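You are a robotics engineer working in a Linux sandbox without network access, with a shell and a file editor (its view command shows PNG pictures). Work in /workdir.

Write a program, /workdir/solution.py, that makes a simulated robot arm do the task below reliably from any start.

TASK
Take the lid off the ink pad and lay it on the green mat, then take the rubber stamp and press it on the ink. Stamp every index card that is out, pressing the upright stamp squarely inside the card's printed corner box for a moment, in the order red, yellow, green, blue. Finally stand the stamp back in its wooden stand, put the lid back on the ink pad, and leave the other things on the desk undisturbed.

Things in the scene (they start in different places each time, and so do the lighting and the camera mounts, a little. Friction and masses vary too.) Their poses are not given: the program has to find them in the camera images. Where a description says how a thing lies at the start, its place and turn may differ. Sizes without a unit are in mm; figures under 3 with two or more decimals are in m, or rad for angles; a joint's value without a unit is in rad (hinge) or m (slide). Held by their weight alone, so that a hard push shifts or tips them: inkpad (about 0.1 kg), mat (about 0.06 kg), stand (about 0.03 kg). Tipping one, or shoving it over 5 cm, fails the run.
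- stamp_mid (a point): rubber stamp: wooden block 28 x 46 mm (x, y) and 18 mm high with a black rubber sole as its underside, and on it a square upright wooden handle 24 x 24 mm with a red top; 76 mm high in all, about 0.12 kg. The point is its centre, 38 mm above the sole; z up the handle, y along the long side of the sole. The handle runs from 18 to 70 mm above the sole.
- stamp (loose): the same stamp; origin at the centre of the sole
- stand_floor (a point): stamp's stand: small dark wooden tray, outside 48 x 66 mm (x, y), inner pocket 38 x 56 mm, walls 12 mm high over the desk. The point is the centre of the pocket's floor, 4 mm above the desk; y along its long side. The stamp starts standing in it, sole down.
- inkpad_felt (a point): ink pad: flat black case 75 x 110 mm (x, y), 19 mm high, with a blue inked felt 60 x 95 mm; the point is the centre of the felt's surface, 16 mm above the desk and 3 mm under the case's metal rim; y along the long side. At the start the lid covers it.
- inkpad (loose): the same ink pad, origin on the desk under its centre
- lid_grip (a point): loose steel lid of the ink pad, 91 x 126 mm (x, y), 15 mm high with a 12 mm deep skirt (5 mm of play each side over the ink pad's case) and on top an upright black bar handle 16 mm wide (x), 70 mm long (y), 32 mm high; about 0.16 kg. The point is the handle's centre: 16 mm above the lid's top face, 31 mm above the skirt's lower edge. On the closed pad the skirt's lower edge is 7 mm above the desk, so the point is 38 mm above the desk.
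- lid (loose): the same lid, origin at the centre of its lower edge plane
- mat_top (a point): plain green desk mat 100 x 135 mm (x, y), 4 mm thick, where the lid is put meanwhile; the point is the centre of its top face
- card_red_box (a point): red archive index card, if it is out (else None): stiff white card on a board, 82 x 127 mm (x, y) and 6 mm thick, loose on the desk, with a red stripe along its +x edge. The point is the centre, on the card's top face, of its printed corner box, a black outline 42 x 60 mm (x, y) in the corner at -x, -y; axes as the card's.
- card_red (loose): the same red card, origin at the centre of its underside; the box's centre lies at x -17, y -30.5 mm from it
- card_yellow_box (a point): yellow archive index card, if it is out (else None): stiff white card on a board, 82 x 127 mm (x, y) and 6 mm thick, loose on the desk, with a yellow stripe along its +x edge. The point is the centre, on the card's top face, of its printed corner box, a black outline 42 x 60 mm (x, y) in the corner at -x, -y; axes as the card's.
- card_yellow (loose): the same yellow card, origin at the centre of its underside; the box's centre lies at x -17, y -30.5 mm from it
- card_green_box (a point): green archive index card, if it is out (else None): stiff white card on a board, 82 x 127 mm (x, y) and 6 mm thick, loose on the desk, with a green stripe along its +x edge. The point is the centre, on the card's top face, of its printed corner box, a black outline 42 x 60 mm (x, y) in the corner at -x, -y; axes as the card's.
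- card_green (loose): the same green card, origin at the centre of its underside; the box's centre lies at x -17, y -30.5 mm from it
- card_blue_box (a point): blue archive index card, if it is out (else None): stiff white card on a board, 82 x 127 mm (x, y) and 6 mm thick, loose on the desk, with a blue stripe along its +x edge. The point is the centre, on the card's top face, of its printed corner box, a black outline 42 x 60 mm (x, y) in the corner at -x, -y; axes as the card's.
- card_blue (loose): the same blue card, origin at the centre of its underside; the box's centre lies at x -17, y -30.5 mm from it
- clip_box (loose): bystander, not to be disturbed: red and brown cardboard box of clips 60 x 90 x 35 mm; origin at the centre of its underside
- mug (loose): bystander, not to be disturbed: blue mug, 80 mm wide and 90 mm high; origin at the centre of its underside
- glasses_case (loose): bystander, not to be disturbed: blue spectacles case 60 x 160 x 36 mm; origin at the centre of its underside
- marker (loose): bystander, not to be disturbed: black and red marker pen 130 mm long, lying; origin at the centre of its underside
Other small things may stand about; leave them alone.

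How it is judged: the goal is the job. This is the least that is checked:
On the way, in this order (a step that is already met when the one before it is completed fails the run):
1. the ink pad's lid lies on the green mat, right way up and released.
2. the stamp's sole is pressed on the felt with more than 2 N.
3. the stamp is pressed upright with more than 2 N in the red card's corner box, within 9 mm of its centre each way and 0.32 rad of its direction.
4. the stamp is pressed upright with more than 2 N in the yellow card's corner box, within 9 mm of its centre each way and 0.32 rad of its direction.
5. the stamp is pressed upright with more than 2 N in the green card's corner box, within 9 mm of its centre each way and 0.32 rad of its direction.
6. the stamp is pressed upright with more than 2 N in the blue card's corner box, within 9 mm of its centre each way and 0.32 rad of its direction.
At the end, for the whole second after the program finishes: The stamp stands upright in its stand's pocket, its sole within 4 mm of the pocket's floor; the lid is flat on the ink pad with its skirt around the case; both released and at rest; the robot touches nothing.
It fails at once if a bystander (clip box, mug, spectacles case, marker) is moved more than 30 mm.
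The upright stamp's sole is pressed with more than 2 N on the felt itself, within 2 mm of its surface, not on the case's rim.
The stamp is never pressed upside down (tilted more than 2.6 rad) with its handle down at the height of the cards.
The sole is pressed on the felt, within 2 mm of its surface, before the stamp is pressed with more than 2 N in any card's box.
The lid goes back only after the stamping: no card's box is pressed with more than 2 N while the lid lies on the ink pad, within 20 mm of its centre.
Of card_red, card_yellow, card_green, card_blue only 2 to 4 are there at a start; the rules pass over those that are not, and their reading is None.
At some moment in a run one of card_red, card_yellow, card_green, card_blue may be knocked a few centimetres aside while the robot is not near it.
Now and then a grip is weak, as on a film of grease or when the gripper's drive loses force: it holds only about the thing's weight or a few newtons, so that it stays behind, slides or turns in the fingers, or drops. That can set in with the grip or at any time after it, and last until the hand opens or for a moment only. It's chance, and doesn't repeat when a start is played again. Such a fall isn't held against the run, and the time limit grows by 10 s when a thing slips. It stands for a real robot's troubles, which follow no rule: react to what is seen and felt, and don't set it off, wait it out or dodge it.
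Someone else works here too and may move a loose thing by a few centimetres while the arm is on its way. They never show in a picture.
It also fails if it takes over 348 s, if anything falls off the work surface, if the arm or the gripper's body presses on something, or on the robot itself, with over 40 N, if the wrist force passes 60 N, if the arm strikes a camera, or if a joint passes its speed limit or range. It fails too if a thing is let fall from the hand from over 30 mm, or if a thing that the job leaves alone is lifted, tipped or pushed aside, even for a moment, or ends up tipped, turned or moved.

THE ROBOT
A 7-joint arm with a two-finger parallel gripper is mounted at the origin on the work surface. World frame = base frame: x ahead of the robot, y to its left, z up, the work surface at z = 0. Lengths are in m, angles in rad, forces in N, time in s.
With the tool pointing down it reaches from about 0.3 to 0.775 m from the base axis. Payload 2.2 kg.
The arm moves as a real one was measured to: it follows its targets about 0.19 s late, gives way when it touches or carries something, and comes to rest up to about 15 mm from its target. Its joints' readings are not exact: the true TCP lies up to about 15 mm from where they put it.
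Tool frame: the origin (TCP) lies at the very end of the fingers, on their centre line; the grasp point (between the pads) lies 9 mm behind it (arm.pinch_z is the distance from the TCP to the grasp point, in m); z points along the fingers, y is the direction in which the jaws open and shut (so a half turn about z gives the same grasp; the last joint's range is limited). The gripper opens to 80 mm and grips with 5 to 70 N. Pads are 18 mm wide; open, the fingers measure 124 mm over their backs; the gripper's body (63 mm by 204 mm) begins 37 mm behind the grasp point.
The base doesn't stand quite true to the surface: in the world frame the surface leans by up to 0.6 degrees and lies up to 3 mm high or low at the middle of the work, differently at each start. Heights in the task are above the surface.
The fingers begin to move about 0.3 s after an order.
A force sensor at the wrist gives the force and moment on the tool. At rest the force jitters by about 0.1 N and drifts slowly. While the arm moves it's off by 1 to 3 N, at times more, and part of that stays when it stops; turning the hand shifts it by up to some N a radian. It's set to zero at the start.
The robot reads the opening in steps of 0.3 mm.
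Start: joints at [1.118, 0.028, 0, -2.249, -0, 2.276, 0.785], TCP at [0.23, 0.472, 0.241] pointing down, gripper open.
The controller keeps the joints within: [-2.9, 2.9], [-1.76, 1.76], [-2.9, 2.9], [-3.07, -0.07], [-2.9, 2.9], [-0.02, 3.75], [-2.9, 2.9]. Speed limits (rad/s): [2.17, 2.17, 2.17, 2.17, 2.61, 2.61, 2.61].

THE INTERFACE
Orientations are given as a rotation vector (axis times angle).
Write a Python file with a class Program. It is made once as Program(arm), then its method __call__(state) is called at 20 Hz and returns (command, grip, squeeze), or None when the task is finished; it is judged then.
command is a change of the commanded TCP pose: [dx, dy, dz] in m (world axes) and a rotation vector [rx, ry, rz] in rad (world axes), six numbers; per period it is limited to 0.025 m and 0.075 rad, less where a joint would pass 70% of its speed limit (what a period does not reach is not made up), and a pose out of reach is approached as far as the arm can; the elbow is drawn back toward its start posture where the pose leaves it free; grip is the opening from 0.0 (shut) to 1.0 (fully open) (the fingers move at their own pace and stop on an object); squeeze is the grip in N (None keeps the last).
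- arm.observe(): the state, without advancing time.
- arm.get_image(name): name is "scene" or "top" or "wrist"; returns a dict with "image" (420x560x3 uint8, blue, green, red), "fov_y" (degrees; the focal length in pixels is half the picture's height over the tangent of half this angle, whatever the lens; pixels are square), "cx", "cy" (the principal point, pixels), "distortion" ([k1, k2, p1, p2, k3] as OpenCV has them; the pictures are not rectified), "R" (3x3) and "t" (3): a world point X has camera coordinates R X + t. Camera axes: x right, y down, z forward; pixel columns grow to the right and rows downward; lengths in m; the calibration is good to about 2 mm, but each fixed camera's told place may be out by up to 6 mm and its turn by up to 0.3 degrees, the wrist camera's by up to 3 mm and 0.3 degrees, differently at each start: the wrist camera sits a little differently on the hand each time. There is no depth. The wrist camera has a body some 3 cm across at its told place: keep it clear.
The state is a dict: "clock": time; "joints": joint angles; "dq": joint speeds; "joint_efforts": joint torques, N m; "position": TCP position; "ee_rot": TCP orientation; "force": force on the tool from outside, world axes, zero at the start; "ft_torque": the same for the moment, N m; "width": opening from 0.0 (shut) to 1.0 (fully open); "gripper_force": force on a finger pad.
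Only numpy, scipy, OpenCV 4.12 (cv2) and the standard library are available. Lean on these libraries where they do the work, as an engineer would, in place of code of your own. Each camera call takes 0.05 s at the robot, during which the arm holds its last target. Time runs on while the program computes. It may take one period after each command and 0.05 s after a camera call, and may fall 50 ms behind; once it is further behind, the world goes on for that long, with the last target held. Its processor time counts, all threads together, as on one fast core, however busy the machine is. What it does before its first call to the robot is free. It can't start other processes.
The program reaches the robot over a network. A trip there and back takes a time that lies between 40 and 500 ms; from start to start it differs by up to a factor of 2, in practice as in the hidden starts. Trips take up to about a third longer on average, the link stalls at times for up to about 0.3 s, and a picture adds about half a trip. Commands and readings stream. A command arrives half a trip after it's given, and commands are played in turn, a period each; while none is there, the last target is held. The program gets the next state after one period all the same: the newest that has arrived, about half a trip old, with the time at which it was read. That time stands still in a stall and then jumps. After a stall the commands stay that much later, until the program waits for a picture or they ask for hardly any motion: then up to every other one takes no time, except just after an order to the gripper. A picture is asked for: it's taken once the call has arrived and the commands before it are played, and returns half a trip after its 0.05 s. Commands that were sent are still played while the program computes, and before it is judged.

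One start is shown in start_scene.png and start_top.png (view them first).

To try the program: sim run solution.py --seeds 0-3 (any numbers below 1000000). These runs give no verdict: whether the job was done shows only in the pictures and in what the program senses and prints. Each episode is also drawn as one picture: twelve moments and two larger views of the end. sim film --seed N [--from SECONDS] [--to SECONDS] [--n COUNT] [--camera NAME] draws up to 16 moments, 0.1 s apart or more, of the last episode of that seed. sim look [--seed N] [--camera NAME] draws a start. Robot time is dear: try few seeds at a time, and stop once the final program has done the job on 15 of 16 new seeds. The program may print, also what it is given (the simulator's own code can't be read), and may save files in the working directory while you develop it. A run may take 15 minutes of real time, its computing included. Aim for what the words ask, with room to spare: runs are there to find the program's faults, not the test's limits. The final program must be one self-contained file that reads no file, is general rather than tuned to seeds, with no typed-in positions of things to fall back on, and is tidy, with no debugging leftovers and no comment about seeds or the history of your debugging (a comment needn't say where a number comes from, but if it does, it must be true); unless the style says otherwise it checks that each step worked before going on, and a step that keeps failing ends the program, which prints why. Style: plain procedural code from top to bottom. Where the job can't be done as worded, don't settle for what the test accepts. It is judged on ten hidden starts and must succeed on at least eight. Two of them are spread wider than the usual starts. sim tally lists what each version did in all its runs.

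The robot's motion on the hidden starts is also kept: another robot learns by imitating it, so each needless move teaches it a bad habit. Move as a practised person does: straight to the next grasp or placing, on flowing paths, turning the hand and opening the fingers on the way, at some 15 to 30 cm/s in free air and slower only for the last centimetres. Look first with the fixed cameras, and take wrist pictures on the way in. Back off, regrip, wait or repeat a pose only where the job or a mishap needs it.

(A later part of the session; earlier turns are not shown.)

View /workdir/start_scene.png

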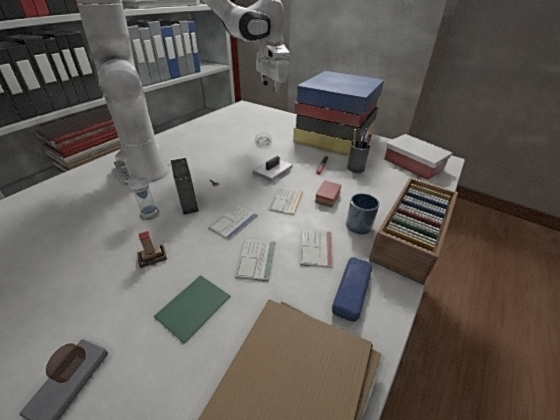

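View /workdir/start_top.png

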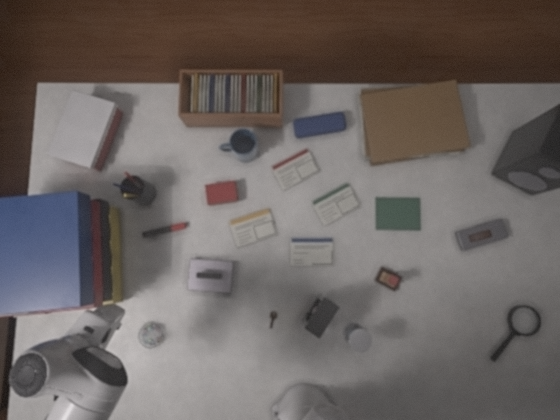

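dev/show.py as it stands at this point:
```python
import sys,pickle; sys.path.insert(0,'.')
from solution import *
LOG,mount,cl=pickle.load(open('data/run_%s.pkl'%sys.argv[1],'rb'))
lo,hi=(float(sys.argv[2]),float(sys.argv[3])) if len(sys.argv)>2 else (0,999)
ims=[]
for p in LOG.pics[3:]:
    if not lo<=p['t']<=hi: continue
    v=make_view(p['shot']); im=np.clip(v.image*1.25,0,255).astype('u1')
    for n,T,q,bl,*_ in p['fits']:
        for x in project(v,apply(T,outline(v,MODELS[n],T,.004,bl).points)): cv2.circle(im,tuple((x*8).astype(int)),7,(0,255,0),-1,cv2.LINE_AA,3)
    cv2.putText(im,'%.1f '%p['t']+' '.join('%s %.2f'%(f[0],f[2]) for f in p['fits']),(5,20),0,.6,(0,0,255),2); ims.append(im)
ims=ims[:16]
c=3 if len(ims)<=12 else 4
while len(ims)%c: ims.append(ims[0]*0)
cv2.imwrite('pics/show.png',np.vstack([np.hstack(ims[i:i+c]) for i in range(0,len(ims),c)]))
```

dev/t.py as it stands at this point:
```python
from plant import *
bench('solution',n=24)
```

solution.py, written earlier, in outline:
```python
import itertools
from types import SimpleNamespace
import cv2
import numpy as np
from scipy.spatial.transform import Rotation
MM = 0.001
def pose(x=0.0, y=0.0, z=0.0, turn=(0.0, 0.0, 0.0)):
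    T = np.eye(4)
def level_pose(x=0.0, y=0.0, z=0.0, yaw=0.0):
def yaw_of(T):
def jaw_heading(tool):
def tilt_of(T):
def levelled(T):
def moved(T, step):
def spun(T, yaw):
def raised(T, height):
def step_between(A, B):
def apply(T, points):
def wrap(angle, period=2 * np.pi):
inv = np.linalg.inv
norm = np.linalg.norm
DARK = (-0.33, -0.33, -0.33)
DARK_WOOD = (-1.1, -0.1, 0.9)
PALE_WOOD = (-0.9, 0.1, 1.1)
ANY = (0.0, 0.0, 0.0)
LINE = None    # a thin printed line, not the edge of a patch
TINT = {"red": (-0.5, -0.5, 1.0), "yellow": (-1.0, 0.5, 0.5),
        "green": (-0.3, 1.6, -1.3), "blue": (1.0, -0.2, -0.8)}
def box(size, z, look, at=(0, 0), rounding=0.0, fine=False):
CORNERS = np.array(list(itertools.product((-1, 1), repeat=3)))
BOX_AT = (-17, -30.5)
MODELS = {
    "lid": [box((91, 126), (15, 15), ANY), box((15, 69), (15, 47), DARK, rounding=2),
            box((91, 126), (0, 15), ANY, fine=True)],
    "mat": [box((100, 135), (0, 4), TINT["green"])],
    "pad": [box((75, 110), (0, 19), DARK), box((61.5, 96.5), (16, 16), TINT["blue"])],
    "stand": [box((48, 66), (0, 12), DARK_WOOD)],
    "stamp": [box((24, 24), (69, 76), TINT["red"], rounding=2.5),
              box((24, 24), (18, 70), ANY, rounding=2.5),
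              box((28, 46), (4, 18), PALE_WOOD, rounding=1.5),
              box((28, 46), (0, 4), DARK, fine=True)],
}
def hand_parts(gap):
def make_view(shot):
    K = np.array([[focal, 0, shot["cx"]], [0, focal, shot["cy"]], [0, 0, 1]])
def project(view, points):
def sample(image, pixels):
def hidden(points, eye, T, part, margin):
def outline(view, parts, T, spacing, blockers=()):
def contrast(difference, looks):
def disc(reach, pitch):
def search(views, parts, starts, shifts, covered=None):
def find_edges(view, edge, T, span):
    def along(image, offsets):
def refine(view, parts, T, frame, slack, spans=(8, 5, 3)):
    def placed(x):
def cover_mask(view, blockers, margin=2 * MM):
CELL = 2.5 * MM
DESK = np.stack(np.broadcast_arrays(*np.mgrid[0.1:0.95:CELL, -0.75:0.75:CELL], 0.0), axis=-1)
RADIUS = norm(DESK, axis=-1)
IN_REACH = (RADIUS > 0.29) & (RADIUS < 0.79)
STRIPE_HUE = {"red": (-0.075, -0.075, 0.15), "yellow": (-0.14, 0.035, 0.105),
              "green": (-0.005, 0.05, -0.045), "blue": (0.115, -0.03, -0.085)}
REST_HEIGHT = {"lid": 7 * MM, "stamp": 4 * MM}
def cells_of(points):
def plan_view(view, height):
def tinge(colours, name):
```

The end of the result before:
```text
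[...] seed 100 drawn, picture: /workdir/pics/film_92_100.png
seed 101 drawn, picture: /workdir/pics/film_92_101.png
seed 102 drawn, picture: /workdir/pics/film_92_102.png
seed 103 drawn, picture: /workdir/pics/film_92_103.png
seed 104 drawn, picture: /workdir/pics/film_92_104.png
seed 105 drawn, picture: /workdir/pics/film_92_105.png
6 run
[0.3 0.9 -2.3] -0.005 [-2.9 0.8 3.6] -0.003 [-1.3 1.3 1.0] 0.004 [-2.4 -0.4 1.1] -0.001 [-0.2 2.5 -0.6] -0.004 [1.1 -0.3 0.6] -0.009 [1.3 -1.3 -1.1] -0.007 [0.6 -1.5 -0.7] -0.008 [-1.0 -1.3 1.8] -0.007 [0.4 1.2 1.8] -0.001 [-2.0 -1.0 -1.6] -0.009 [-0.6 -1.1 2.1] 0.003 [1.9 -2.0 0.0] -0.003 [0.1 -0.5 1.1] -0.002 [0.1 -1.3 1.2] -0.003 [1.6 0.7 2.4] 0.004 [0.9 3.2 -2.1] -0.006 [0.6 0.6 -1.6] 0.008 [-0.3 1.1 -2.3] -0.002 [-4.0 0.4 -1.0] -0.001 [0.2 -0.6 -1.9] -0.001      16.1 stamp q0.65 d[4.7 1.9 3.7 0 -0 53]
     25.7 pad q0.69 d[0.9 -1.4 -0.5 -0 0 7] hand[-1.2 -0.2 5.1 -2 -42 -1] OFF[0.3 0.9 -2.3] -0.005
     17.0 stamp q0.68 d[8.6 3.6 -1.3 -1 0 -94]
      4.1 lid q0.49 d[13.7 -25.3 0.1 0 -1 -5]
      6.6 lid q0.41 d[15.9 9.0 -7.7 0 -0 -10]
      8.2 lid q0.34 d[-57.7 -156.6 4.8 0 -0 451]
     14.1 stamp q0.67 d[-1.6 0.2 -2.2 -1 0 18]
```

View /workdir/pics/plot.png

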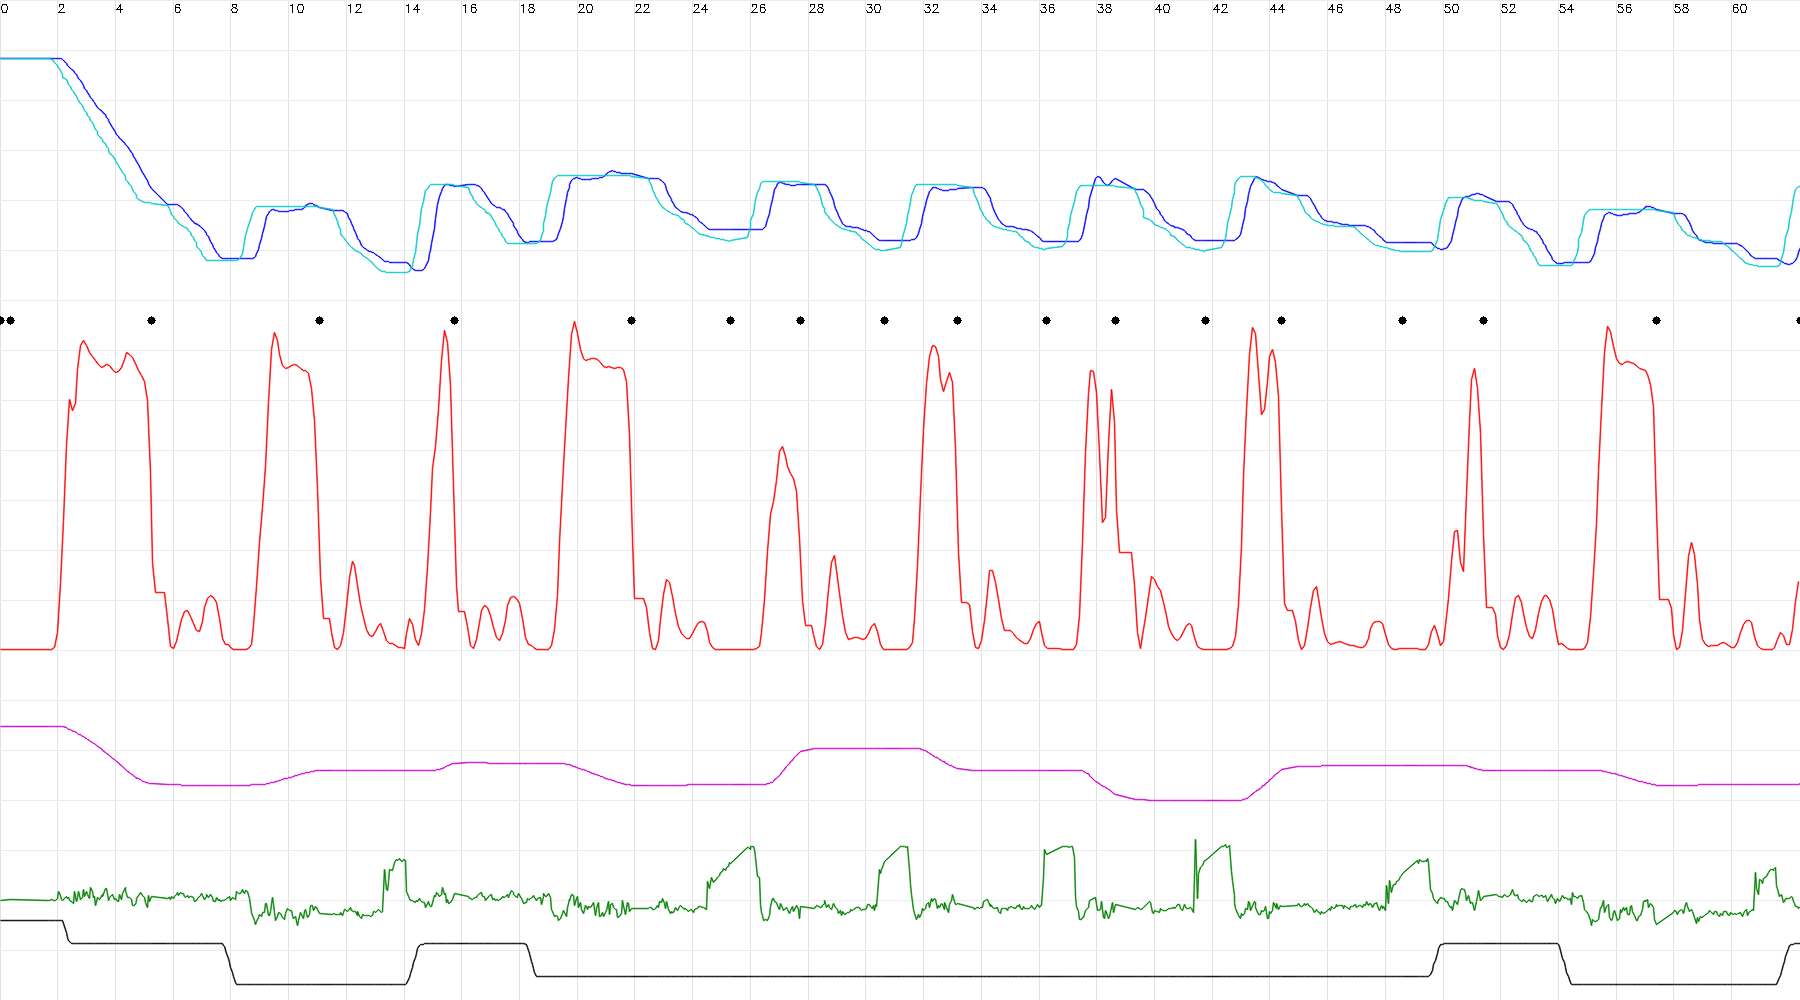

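```bash
cd /workdir && sed -n '/^seed 101: /,/^seed 102: /p' out.txt; python3 dev/show.py 9720 15 50; cp pics/show.png pics/a.png; python3 dev/show.py 8477 0 12
```

View /workdir/pics/a.png

View /workdir/pics/show.png

View /workdir/pics/film_92_103.png

```text
seed 101: ran (68.68 s, 3.23 s of it while the program computed)
  peaks (forces smoothed over 0.04 s; joint_speed as a share of its limit): {'wrist_N': 6.79, 'joint_speed': 0.4}; upsets: ['card_red knocked at 38.6 s']
  printed:
      5.6 lid q0.77 d[-1.7 -10.3 6.7 -0 0 -14]
      8.3      gripped lid 15.6 0.6 -0.3 -0.0 7 -1 6 lean 0.00 
     10.8 mat q0.90 d[2.8 1.0 -8.4 -0 -0 24] hand[2.5 0.6 0.2 -2 -26 -6]
     13.0      lower 2.2s lag 8 felt 4.8 1.4 -2.0 4.3 -8 2 7
     17.0 stamp q0.68 d[8.6 3.6 -1.3 -1 0 -94]
     19.8      gripped stamp 23.9 0.4 1.0 -0.3 -10 -4 -11 lean 0.00 
     23.4 pad q0.84 d[0.0 -0.4 -1.3 -0 0 5] hand[-0.4 0.4 -0.0 -1 0 -2]
     26.5      lower 3.2s lag 6 felt 4.7 2.4 0.3 -0.8 8 -0 -0
     26.9 pad q0.95 d[2.2 2.2 -0.2 -0 -0 6] hand[-0.7 0.1 -0.2 1 -7 -3] OFF[-0.2 2.5 -0.6] -0.004
     29.1 red q0.96 d[-2.0 -2.3 1.3 -0 -0 15] hand[-0.2 0.5 -0.9 -1 -11 -2]
     32.0      lower 2.9s lag 6 felt 4.6 1.0 1.0 1.3 6 2 1
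     32.5 red q0.90 d[-0.3 1.0 0.6 -0 -0 9] hand[-0.6 0.6 -0.8 -2 -16 -2] OFF[1.1 -0.3 0.6] -0.009
     34.3 blue q1.00 d[0.0 3.4 -0.1 -0 -0 23] hand[-0.2 0.6 -1.3 -0 -18 -2]
     36.9      lower 2.6s lag 7 felt 4.7 1.4 -0.2 0.3 -6 1 -0
     37.3 blue q0.94 d[-0.0 0.6 0.8 -0 -0 6] hand[-0.9 0.5 -0.9 -1 -21 -2] OFF[1.3 -1.3 -1.1] -0.007
     40.1 stand q0.86 d[0.6 -6.7 0.2 0 -0 56] hand[-0.8 0.4 -1.1 2 -21 -2]
     43.1      lower 3.1s lag 7 felt 3.5 0.6 -0.2 8.1 -11 -3 -3
    43.6 s: the stamp rests on the stand's wall
     45.0 stand q0.92 d[2.9 0.1 0.4 0 -0 18] hand[-0.6 0.5 -1.7 2 -26 -2]
     47.9      lower 2.9s lag 7 felt 3.1 0.4 -0.0 8.8 -10 -2 3
    48.2 s: the stamp rests on the stand's wall
     49.6 stand q0.92 d[3.7 0.3 -0.1 0 -0 20] hand[-0.6 0.5 -2.0 1 -30 -2]
     52.2      lower 2.6s lag 7 felt 4.1 -0.0 -0.2 9.2 -10 -1 0
    52.6 s: the stamp rests on the stand's wall
     54.2 stand q0.90 d[3.8 0.7 0.5 0 -0 20] hand[-0.6 0.5 -2.0 1 -30 -1]
     57.0      lower 2.8s lag 7 felt 3.3 0.3 0.2 8.8 -10 -2 1
    57.4 s: the stamp rests on the stand's wall
     58.9 stand q0.91 d[3.8 0.4 -0.3 0 -0 17] hand[-0.5 0.5 -2.2 1 -32 -2]
     61.7      lower 2.8s lag 7 felt 3.8 0.6 0.3 9.5 -9 -2 2
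    62.2 s: the stamp rests on the stand's wall
     63.7 stand q0.91 d[4.2 0.4 -0.0 0 -0 13] hand[-0.5 0.5 -2.2 1 -32 -2]
     66.7      lower 3.0s lag 7 felt 3.7 0.3 -0.3 9.6 -11 -2 4
    67.2 s: the stamp rests on the stand's wall
    66.7 s: giving up: the same step has failed six times
    log 9720 drift 8.3 36.0 0.0
seed 102: ran (64.27 s, 2.13 s of it while the program computed)
```

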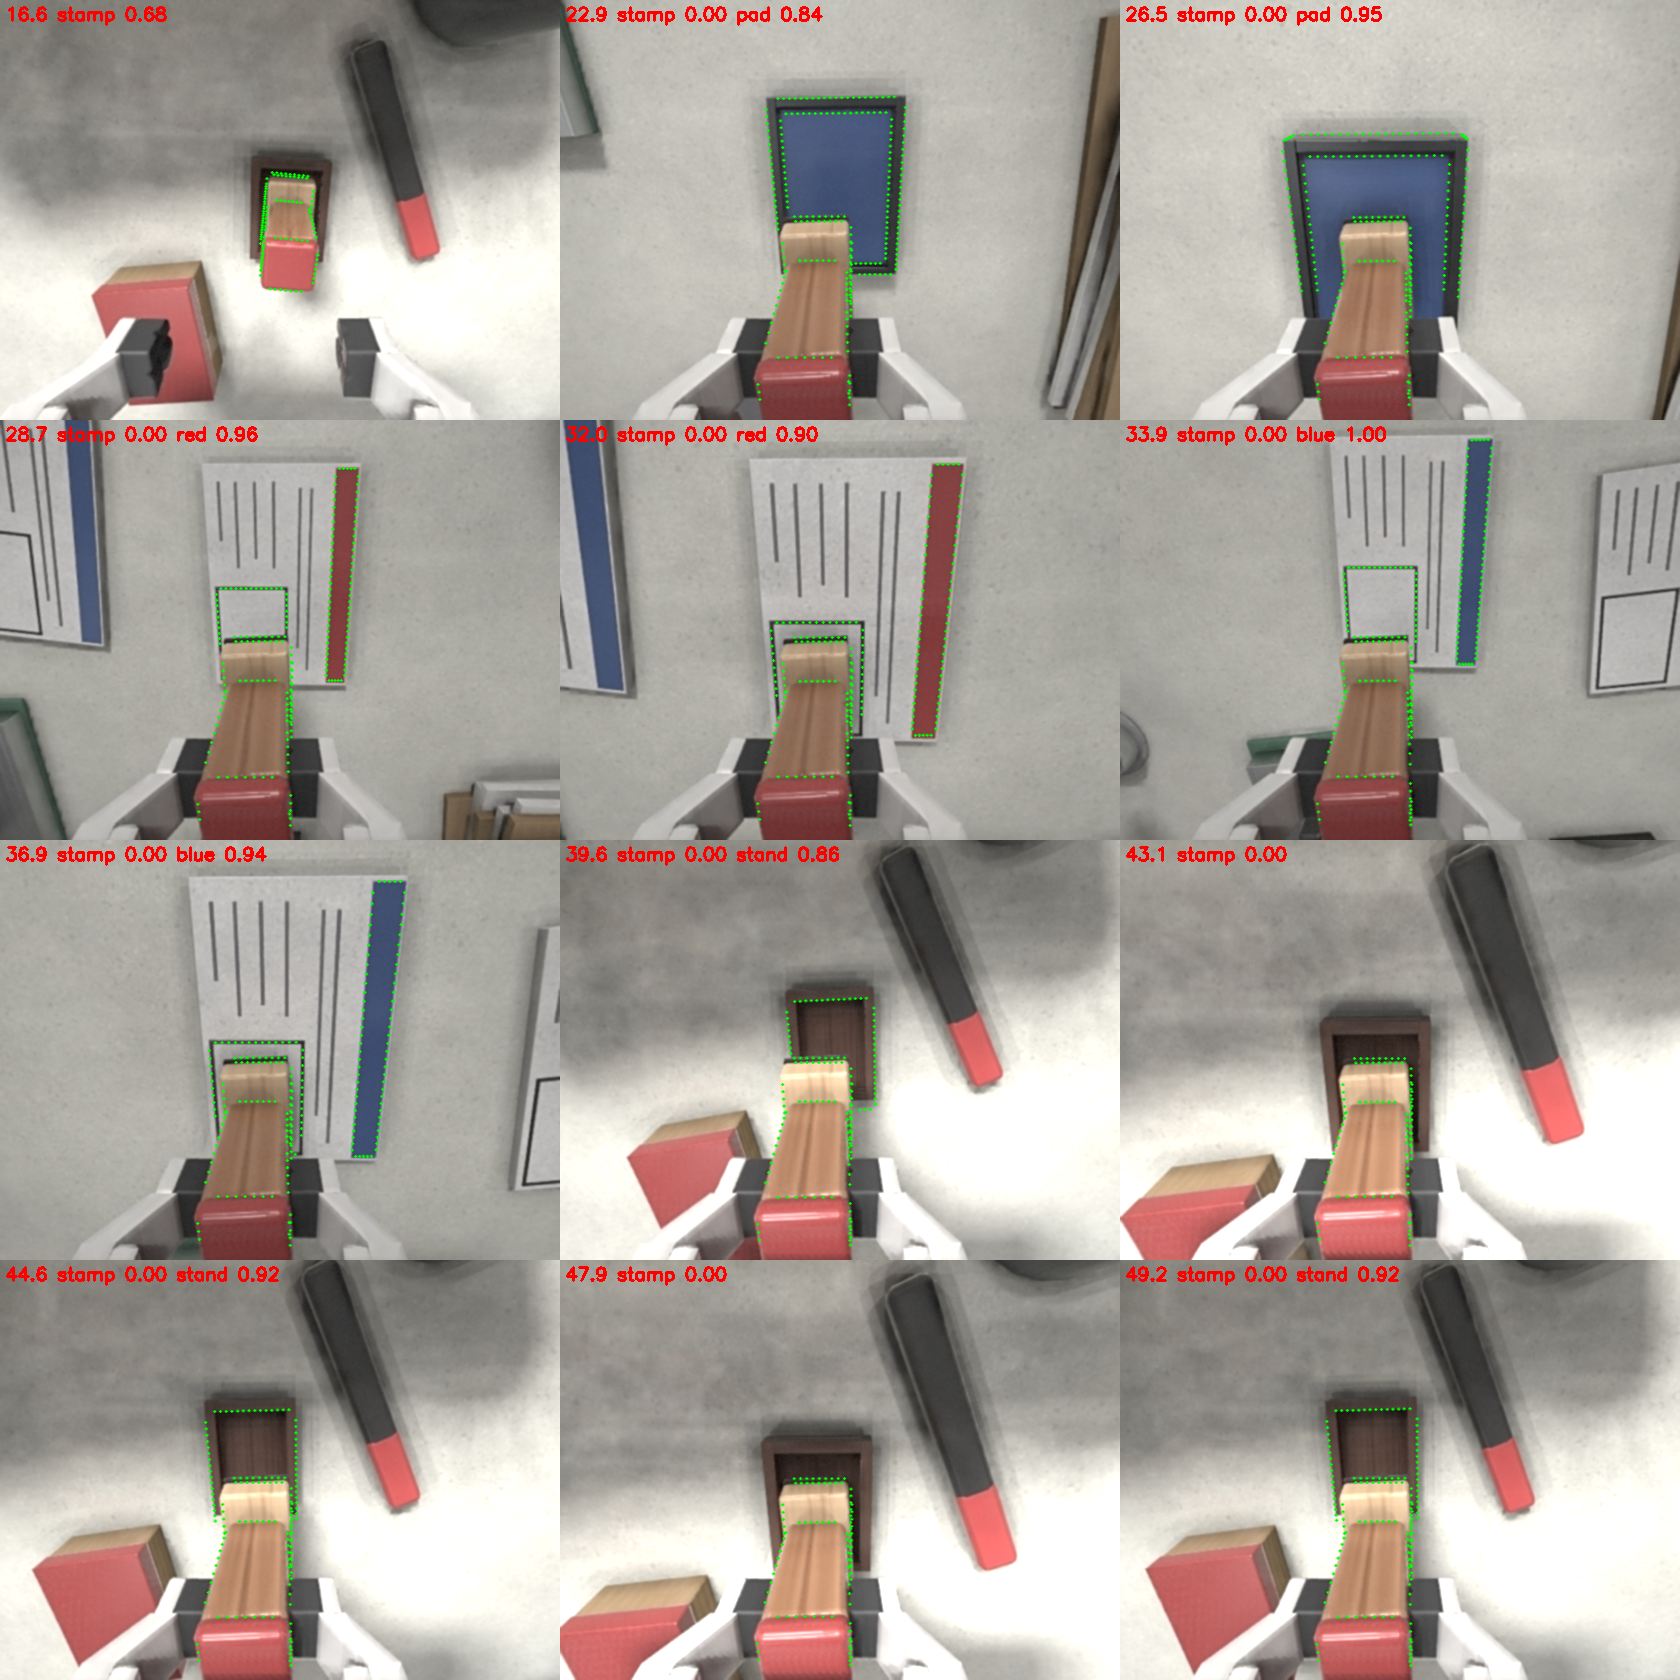

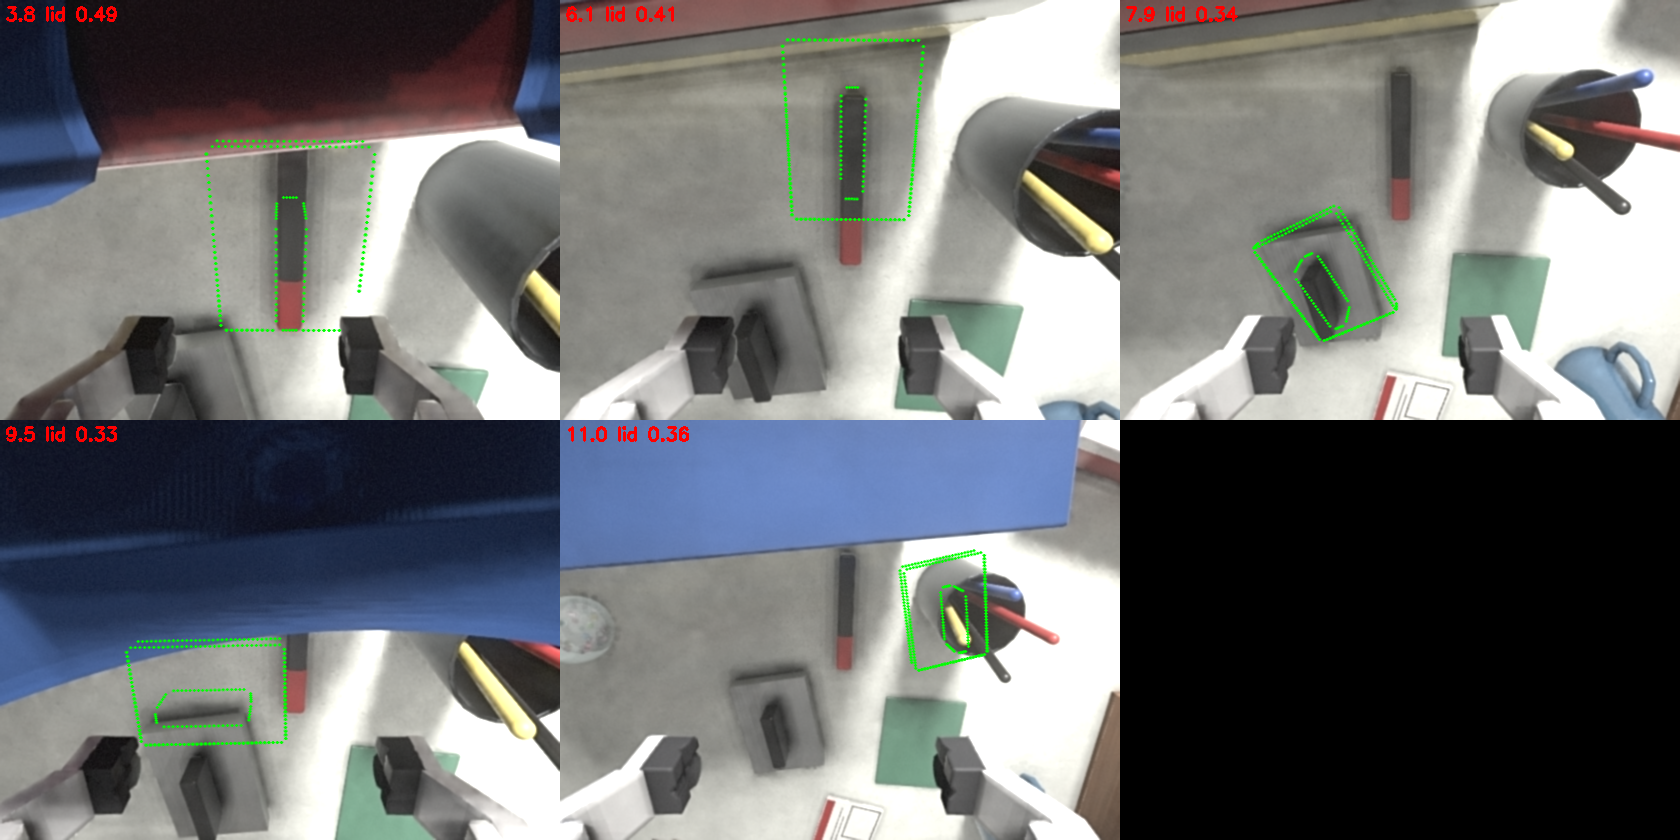

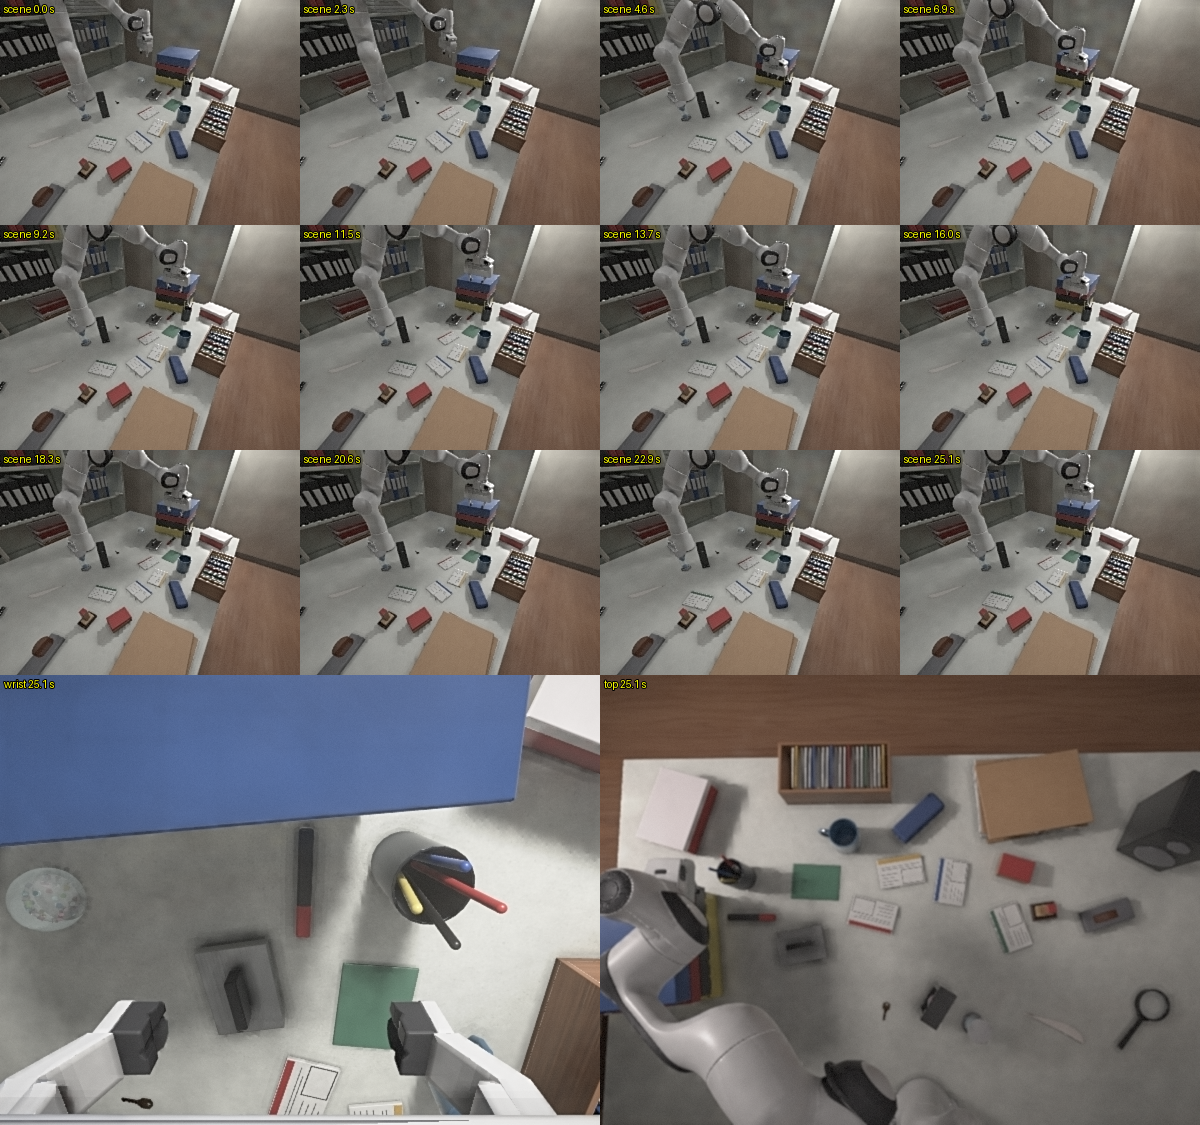

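```bash
cd /workdir && cat dev/grab.py dev/st.py; ls data/s_*.pkl | wc -l; cat > dev/stand.py <<'E'
import sys,pickle,glob; sys.path.insert(0,'.')
from solution import *
def run(parts):
  ims=[]
  for fn in sorted(glob.glob('data/run_*.pkl')):
    LOG,mount,cl=pickle.load(open(fn,'rb')); n=0
    for p in LOG.pics[3:]:
      for f in p['fits']:
        if f[0]=='stand' and n<(3 if '9720' in fn else 1):
            n+=1; v=make_view(p['shot']); v.blockers=f[3]; T,q=best_fit(v,parts,f[4],.085,FLAT)
            c=project(v,f[1][:3,3]).astype(int)-75; im=cv2.resize(np.clip((v.image/255)**.6*255,0,255).astype('u1')[c[1]:c[1]+150,c[0]:c[0]+150],None,fx=2.2,fy=2.2)
            for x in project(v,apply(T,outline(v,parts,T,.005,f[3]).points)): cv2.circle(im,tuple(((x+.5-c)*2.2).astype(int)),1,(0,255,0),-1)
            cv2.putText(im,'%s q%.2f d%.1f z%.1f'%(fn[-8:-4],q,norm((T-f[1])[:2,3])*1000,(T-f[1])[2,3]*1000),(5,20),0,.6,(0,0,255),2); ims.append(im)
  while len(ims)%6: ims.append(ims[0]*0)
  cv2.imwrite('pics/show.png',np.vstack([np.hstack(ims[i:i+6]) for i in range(0,len(ims),6)]))
if __name__=='__main__': run(MODELS['stand'])
E
python3 dev/stand.py
```

View /workdir/pics/show.png

```text
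import numpy as np, pickle, time, os
class Program:
    def __init__(s, arm):
        s.arm=arm
    def __call__(s, st):
        d={}
        for n in ('top','scene','wrist'):
            d[n]=s.arm.get_image(n)
        d['st']=st
        pickle.dump(d,open('/workdir/data/s_%d.pkl'%int(time.time()*1000),'wb'))
        return None
import pickle,glob,time,sys
exec(open('dev/a_vision.py').read()+open('dev/b_survey.py').read())
fs=sorted(glob.glob('data/s_*.pkl'))[int(sys.argv[1]):int(sys.argv[2])]
ims=[];hs=[]
for k,f in enumerate(fs):
    d=pickle.load(open(f,'rb')); t0=time.time()
    V=[make_view(d[n]) for n in('top','scene')]; col=plan_view(V[0],.005)
    r={n:(0,T) for n,T in find_cards(V,col).items()}; t1=time.time(); r['mat']=find_mat(V,col); r['lid']=find_lid(V); r['stand']=find_stand(V); t2=time.time()
    kn=[(T,MODELS[n]) for n,(s,T) in r.items() if T is not None]+[(raised(r['stand'][1],.004),MODELS['stamp'])]
    h=clutter_heights(V,kn); t3=time.time()
    print(k,list(r),' '.join('%s %.2f'%(n,s) for n,(s,T) in r.items() if s),'| %.2f %.2f %.2f'%(t1-t0,t2-t1,t3-t2))
    im=cv2.resize(cv2.convertScaleAbs(V[0].image,alpha=1.3),None,fx=1.5,fy=1.5)
    for T,parts in kn:
        for p in project(V[0],apply(T,outline(V[0],parts,T,.01).points)): cv2.circle(im,tuple((p*1.5+.5).astype(int)),1,(0,255,0),-1)
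    ims.append(im[170:500,140:700])
    hs.append(cv2.resize(cv2.applyColorMap((h[::-1,::-1]*1000).astype('u1'),cv2.COLORMAP_JET),(560,330)))
for k in range(0,len(ims),12):
  for n,I in(('d',ims),('h',hs)): cv2.imwrite(f'pics/{n}{k}.png',np.vstack([np.hstack(I[k+i:k+i+3]) for i in range(0,12,3)]))
60
```

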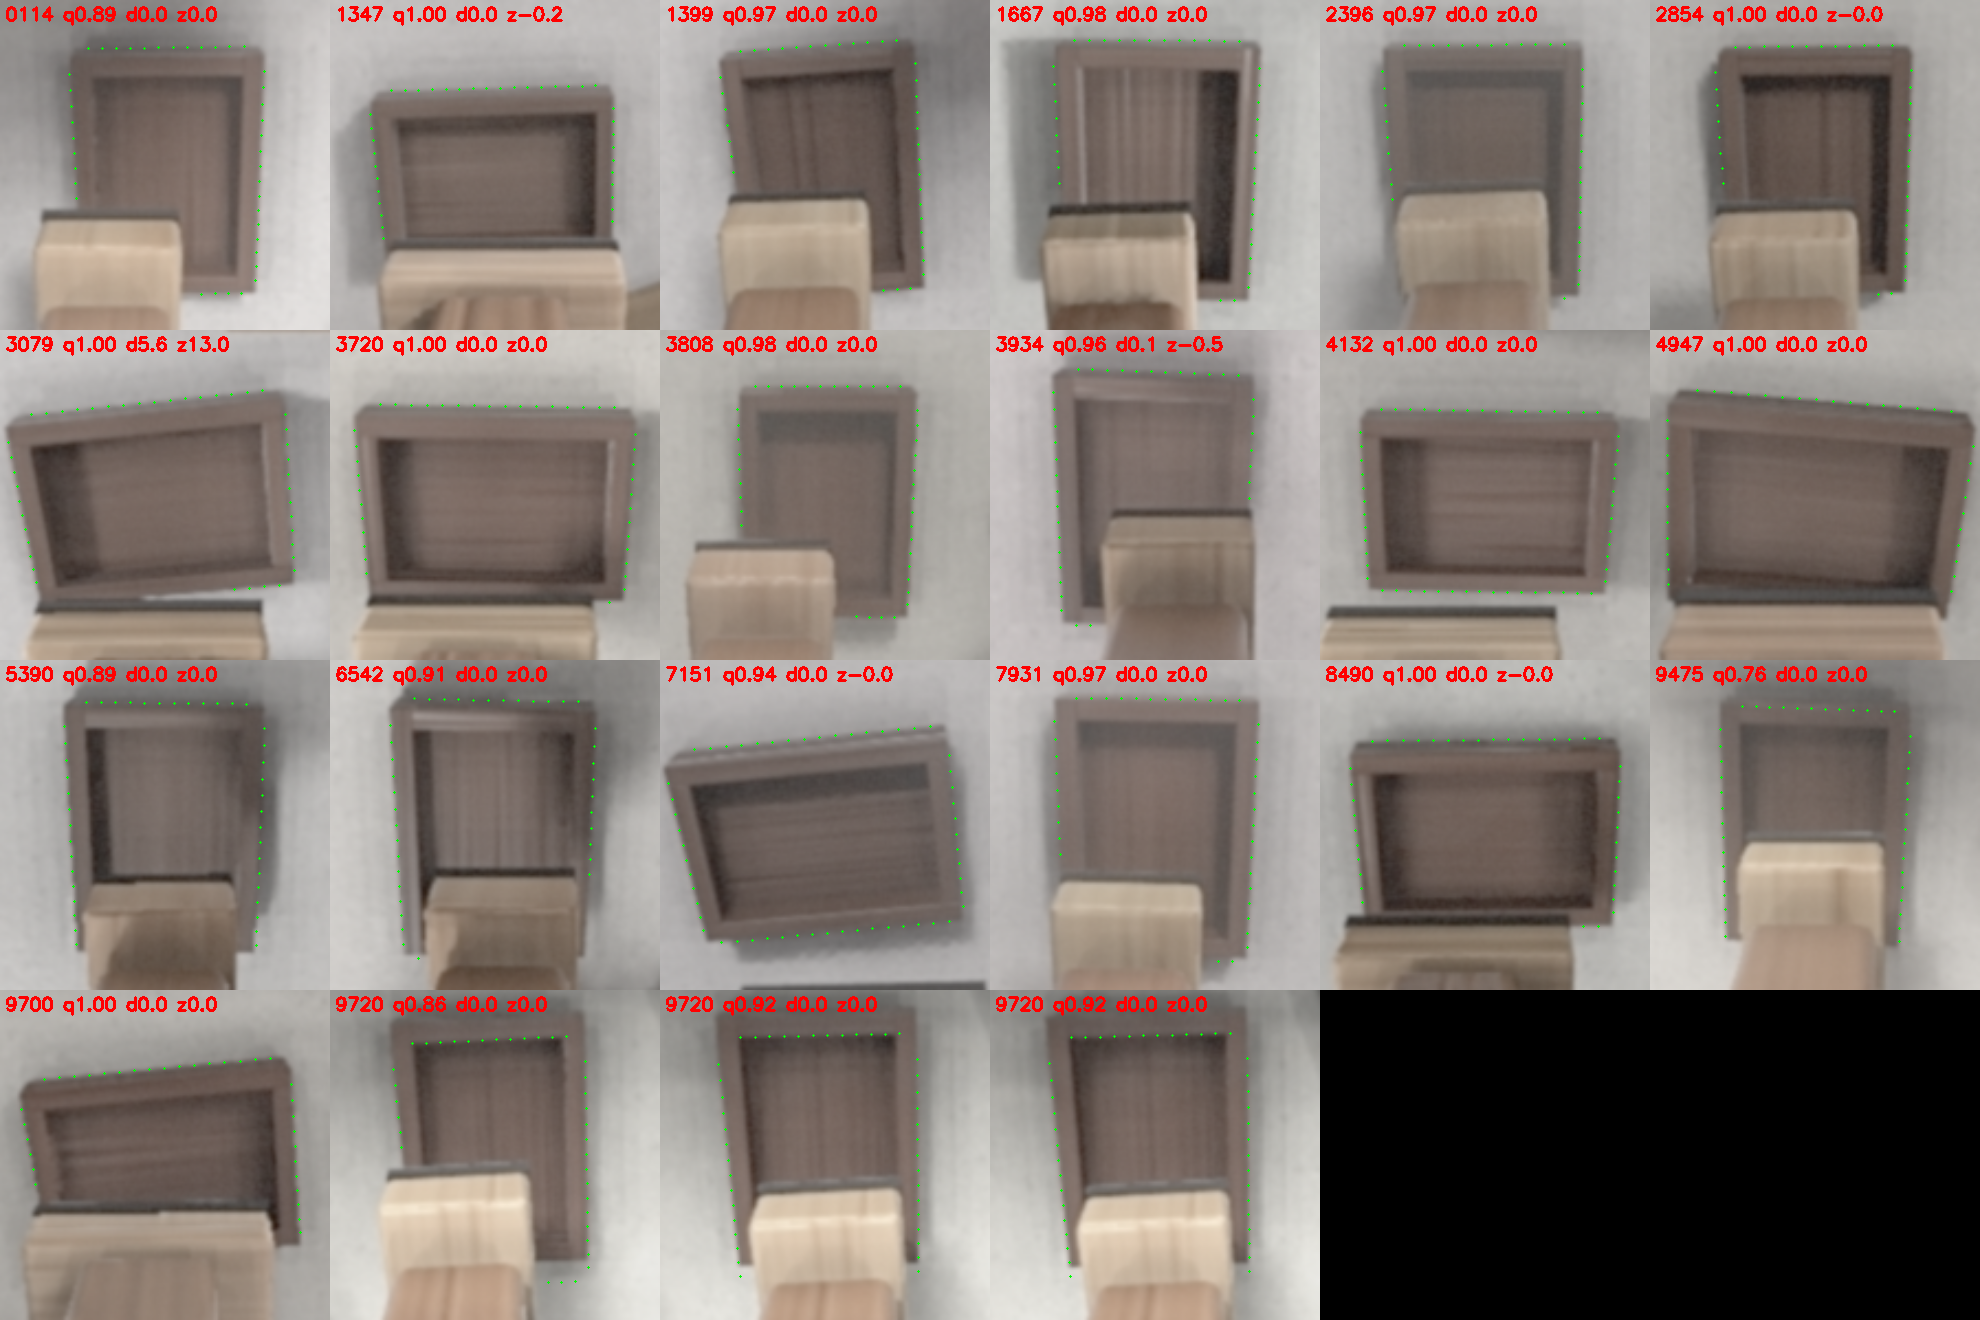

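```bash
cd /workdir && sim run dev/grab.py --seeds 200-259 | tail -1; cat > dev/t.py <<'E'
from stand import *
run([box((48, 66), (0, 12), DARK_WOOD), box((38,56),(12,12),DARK)])
E
python3 dev/t.py
```

View /workdir/pics/show.png

```text
60 run
```

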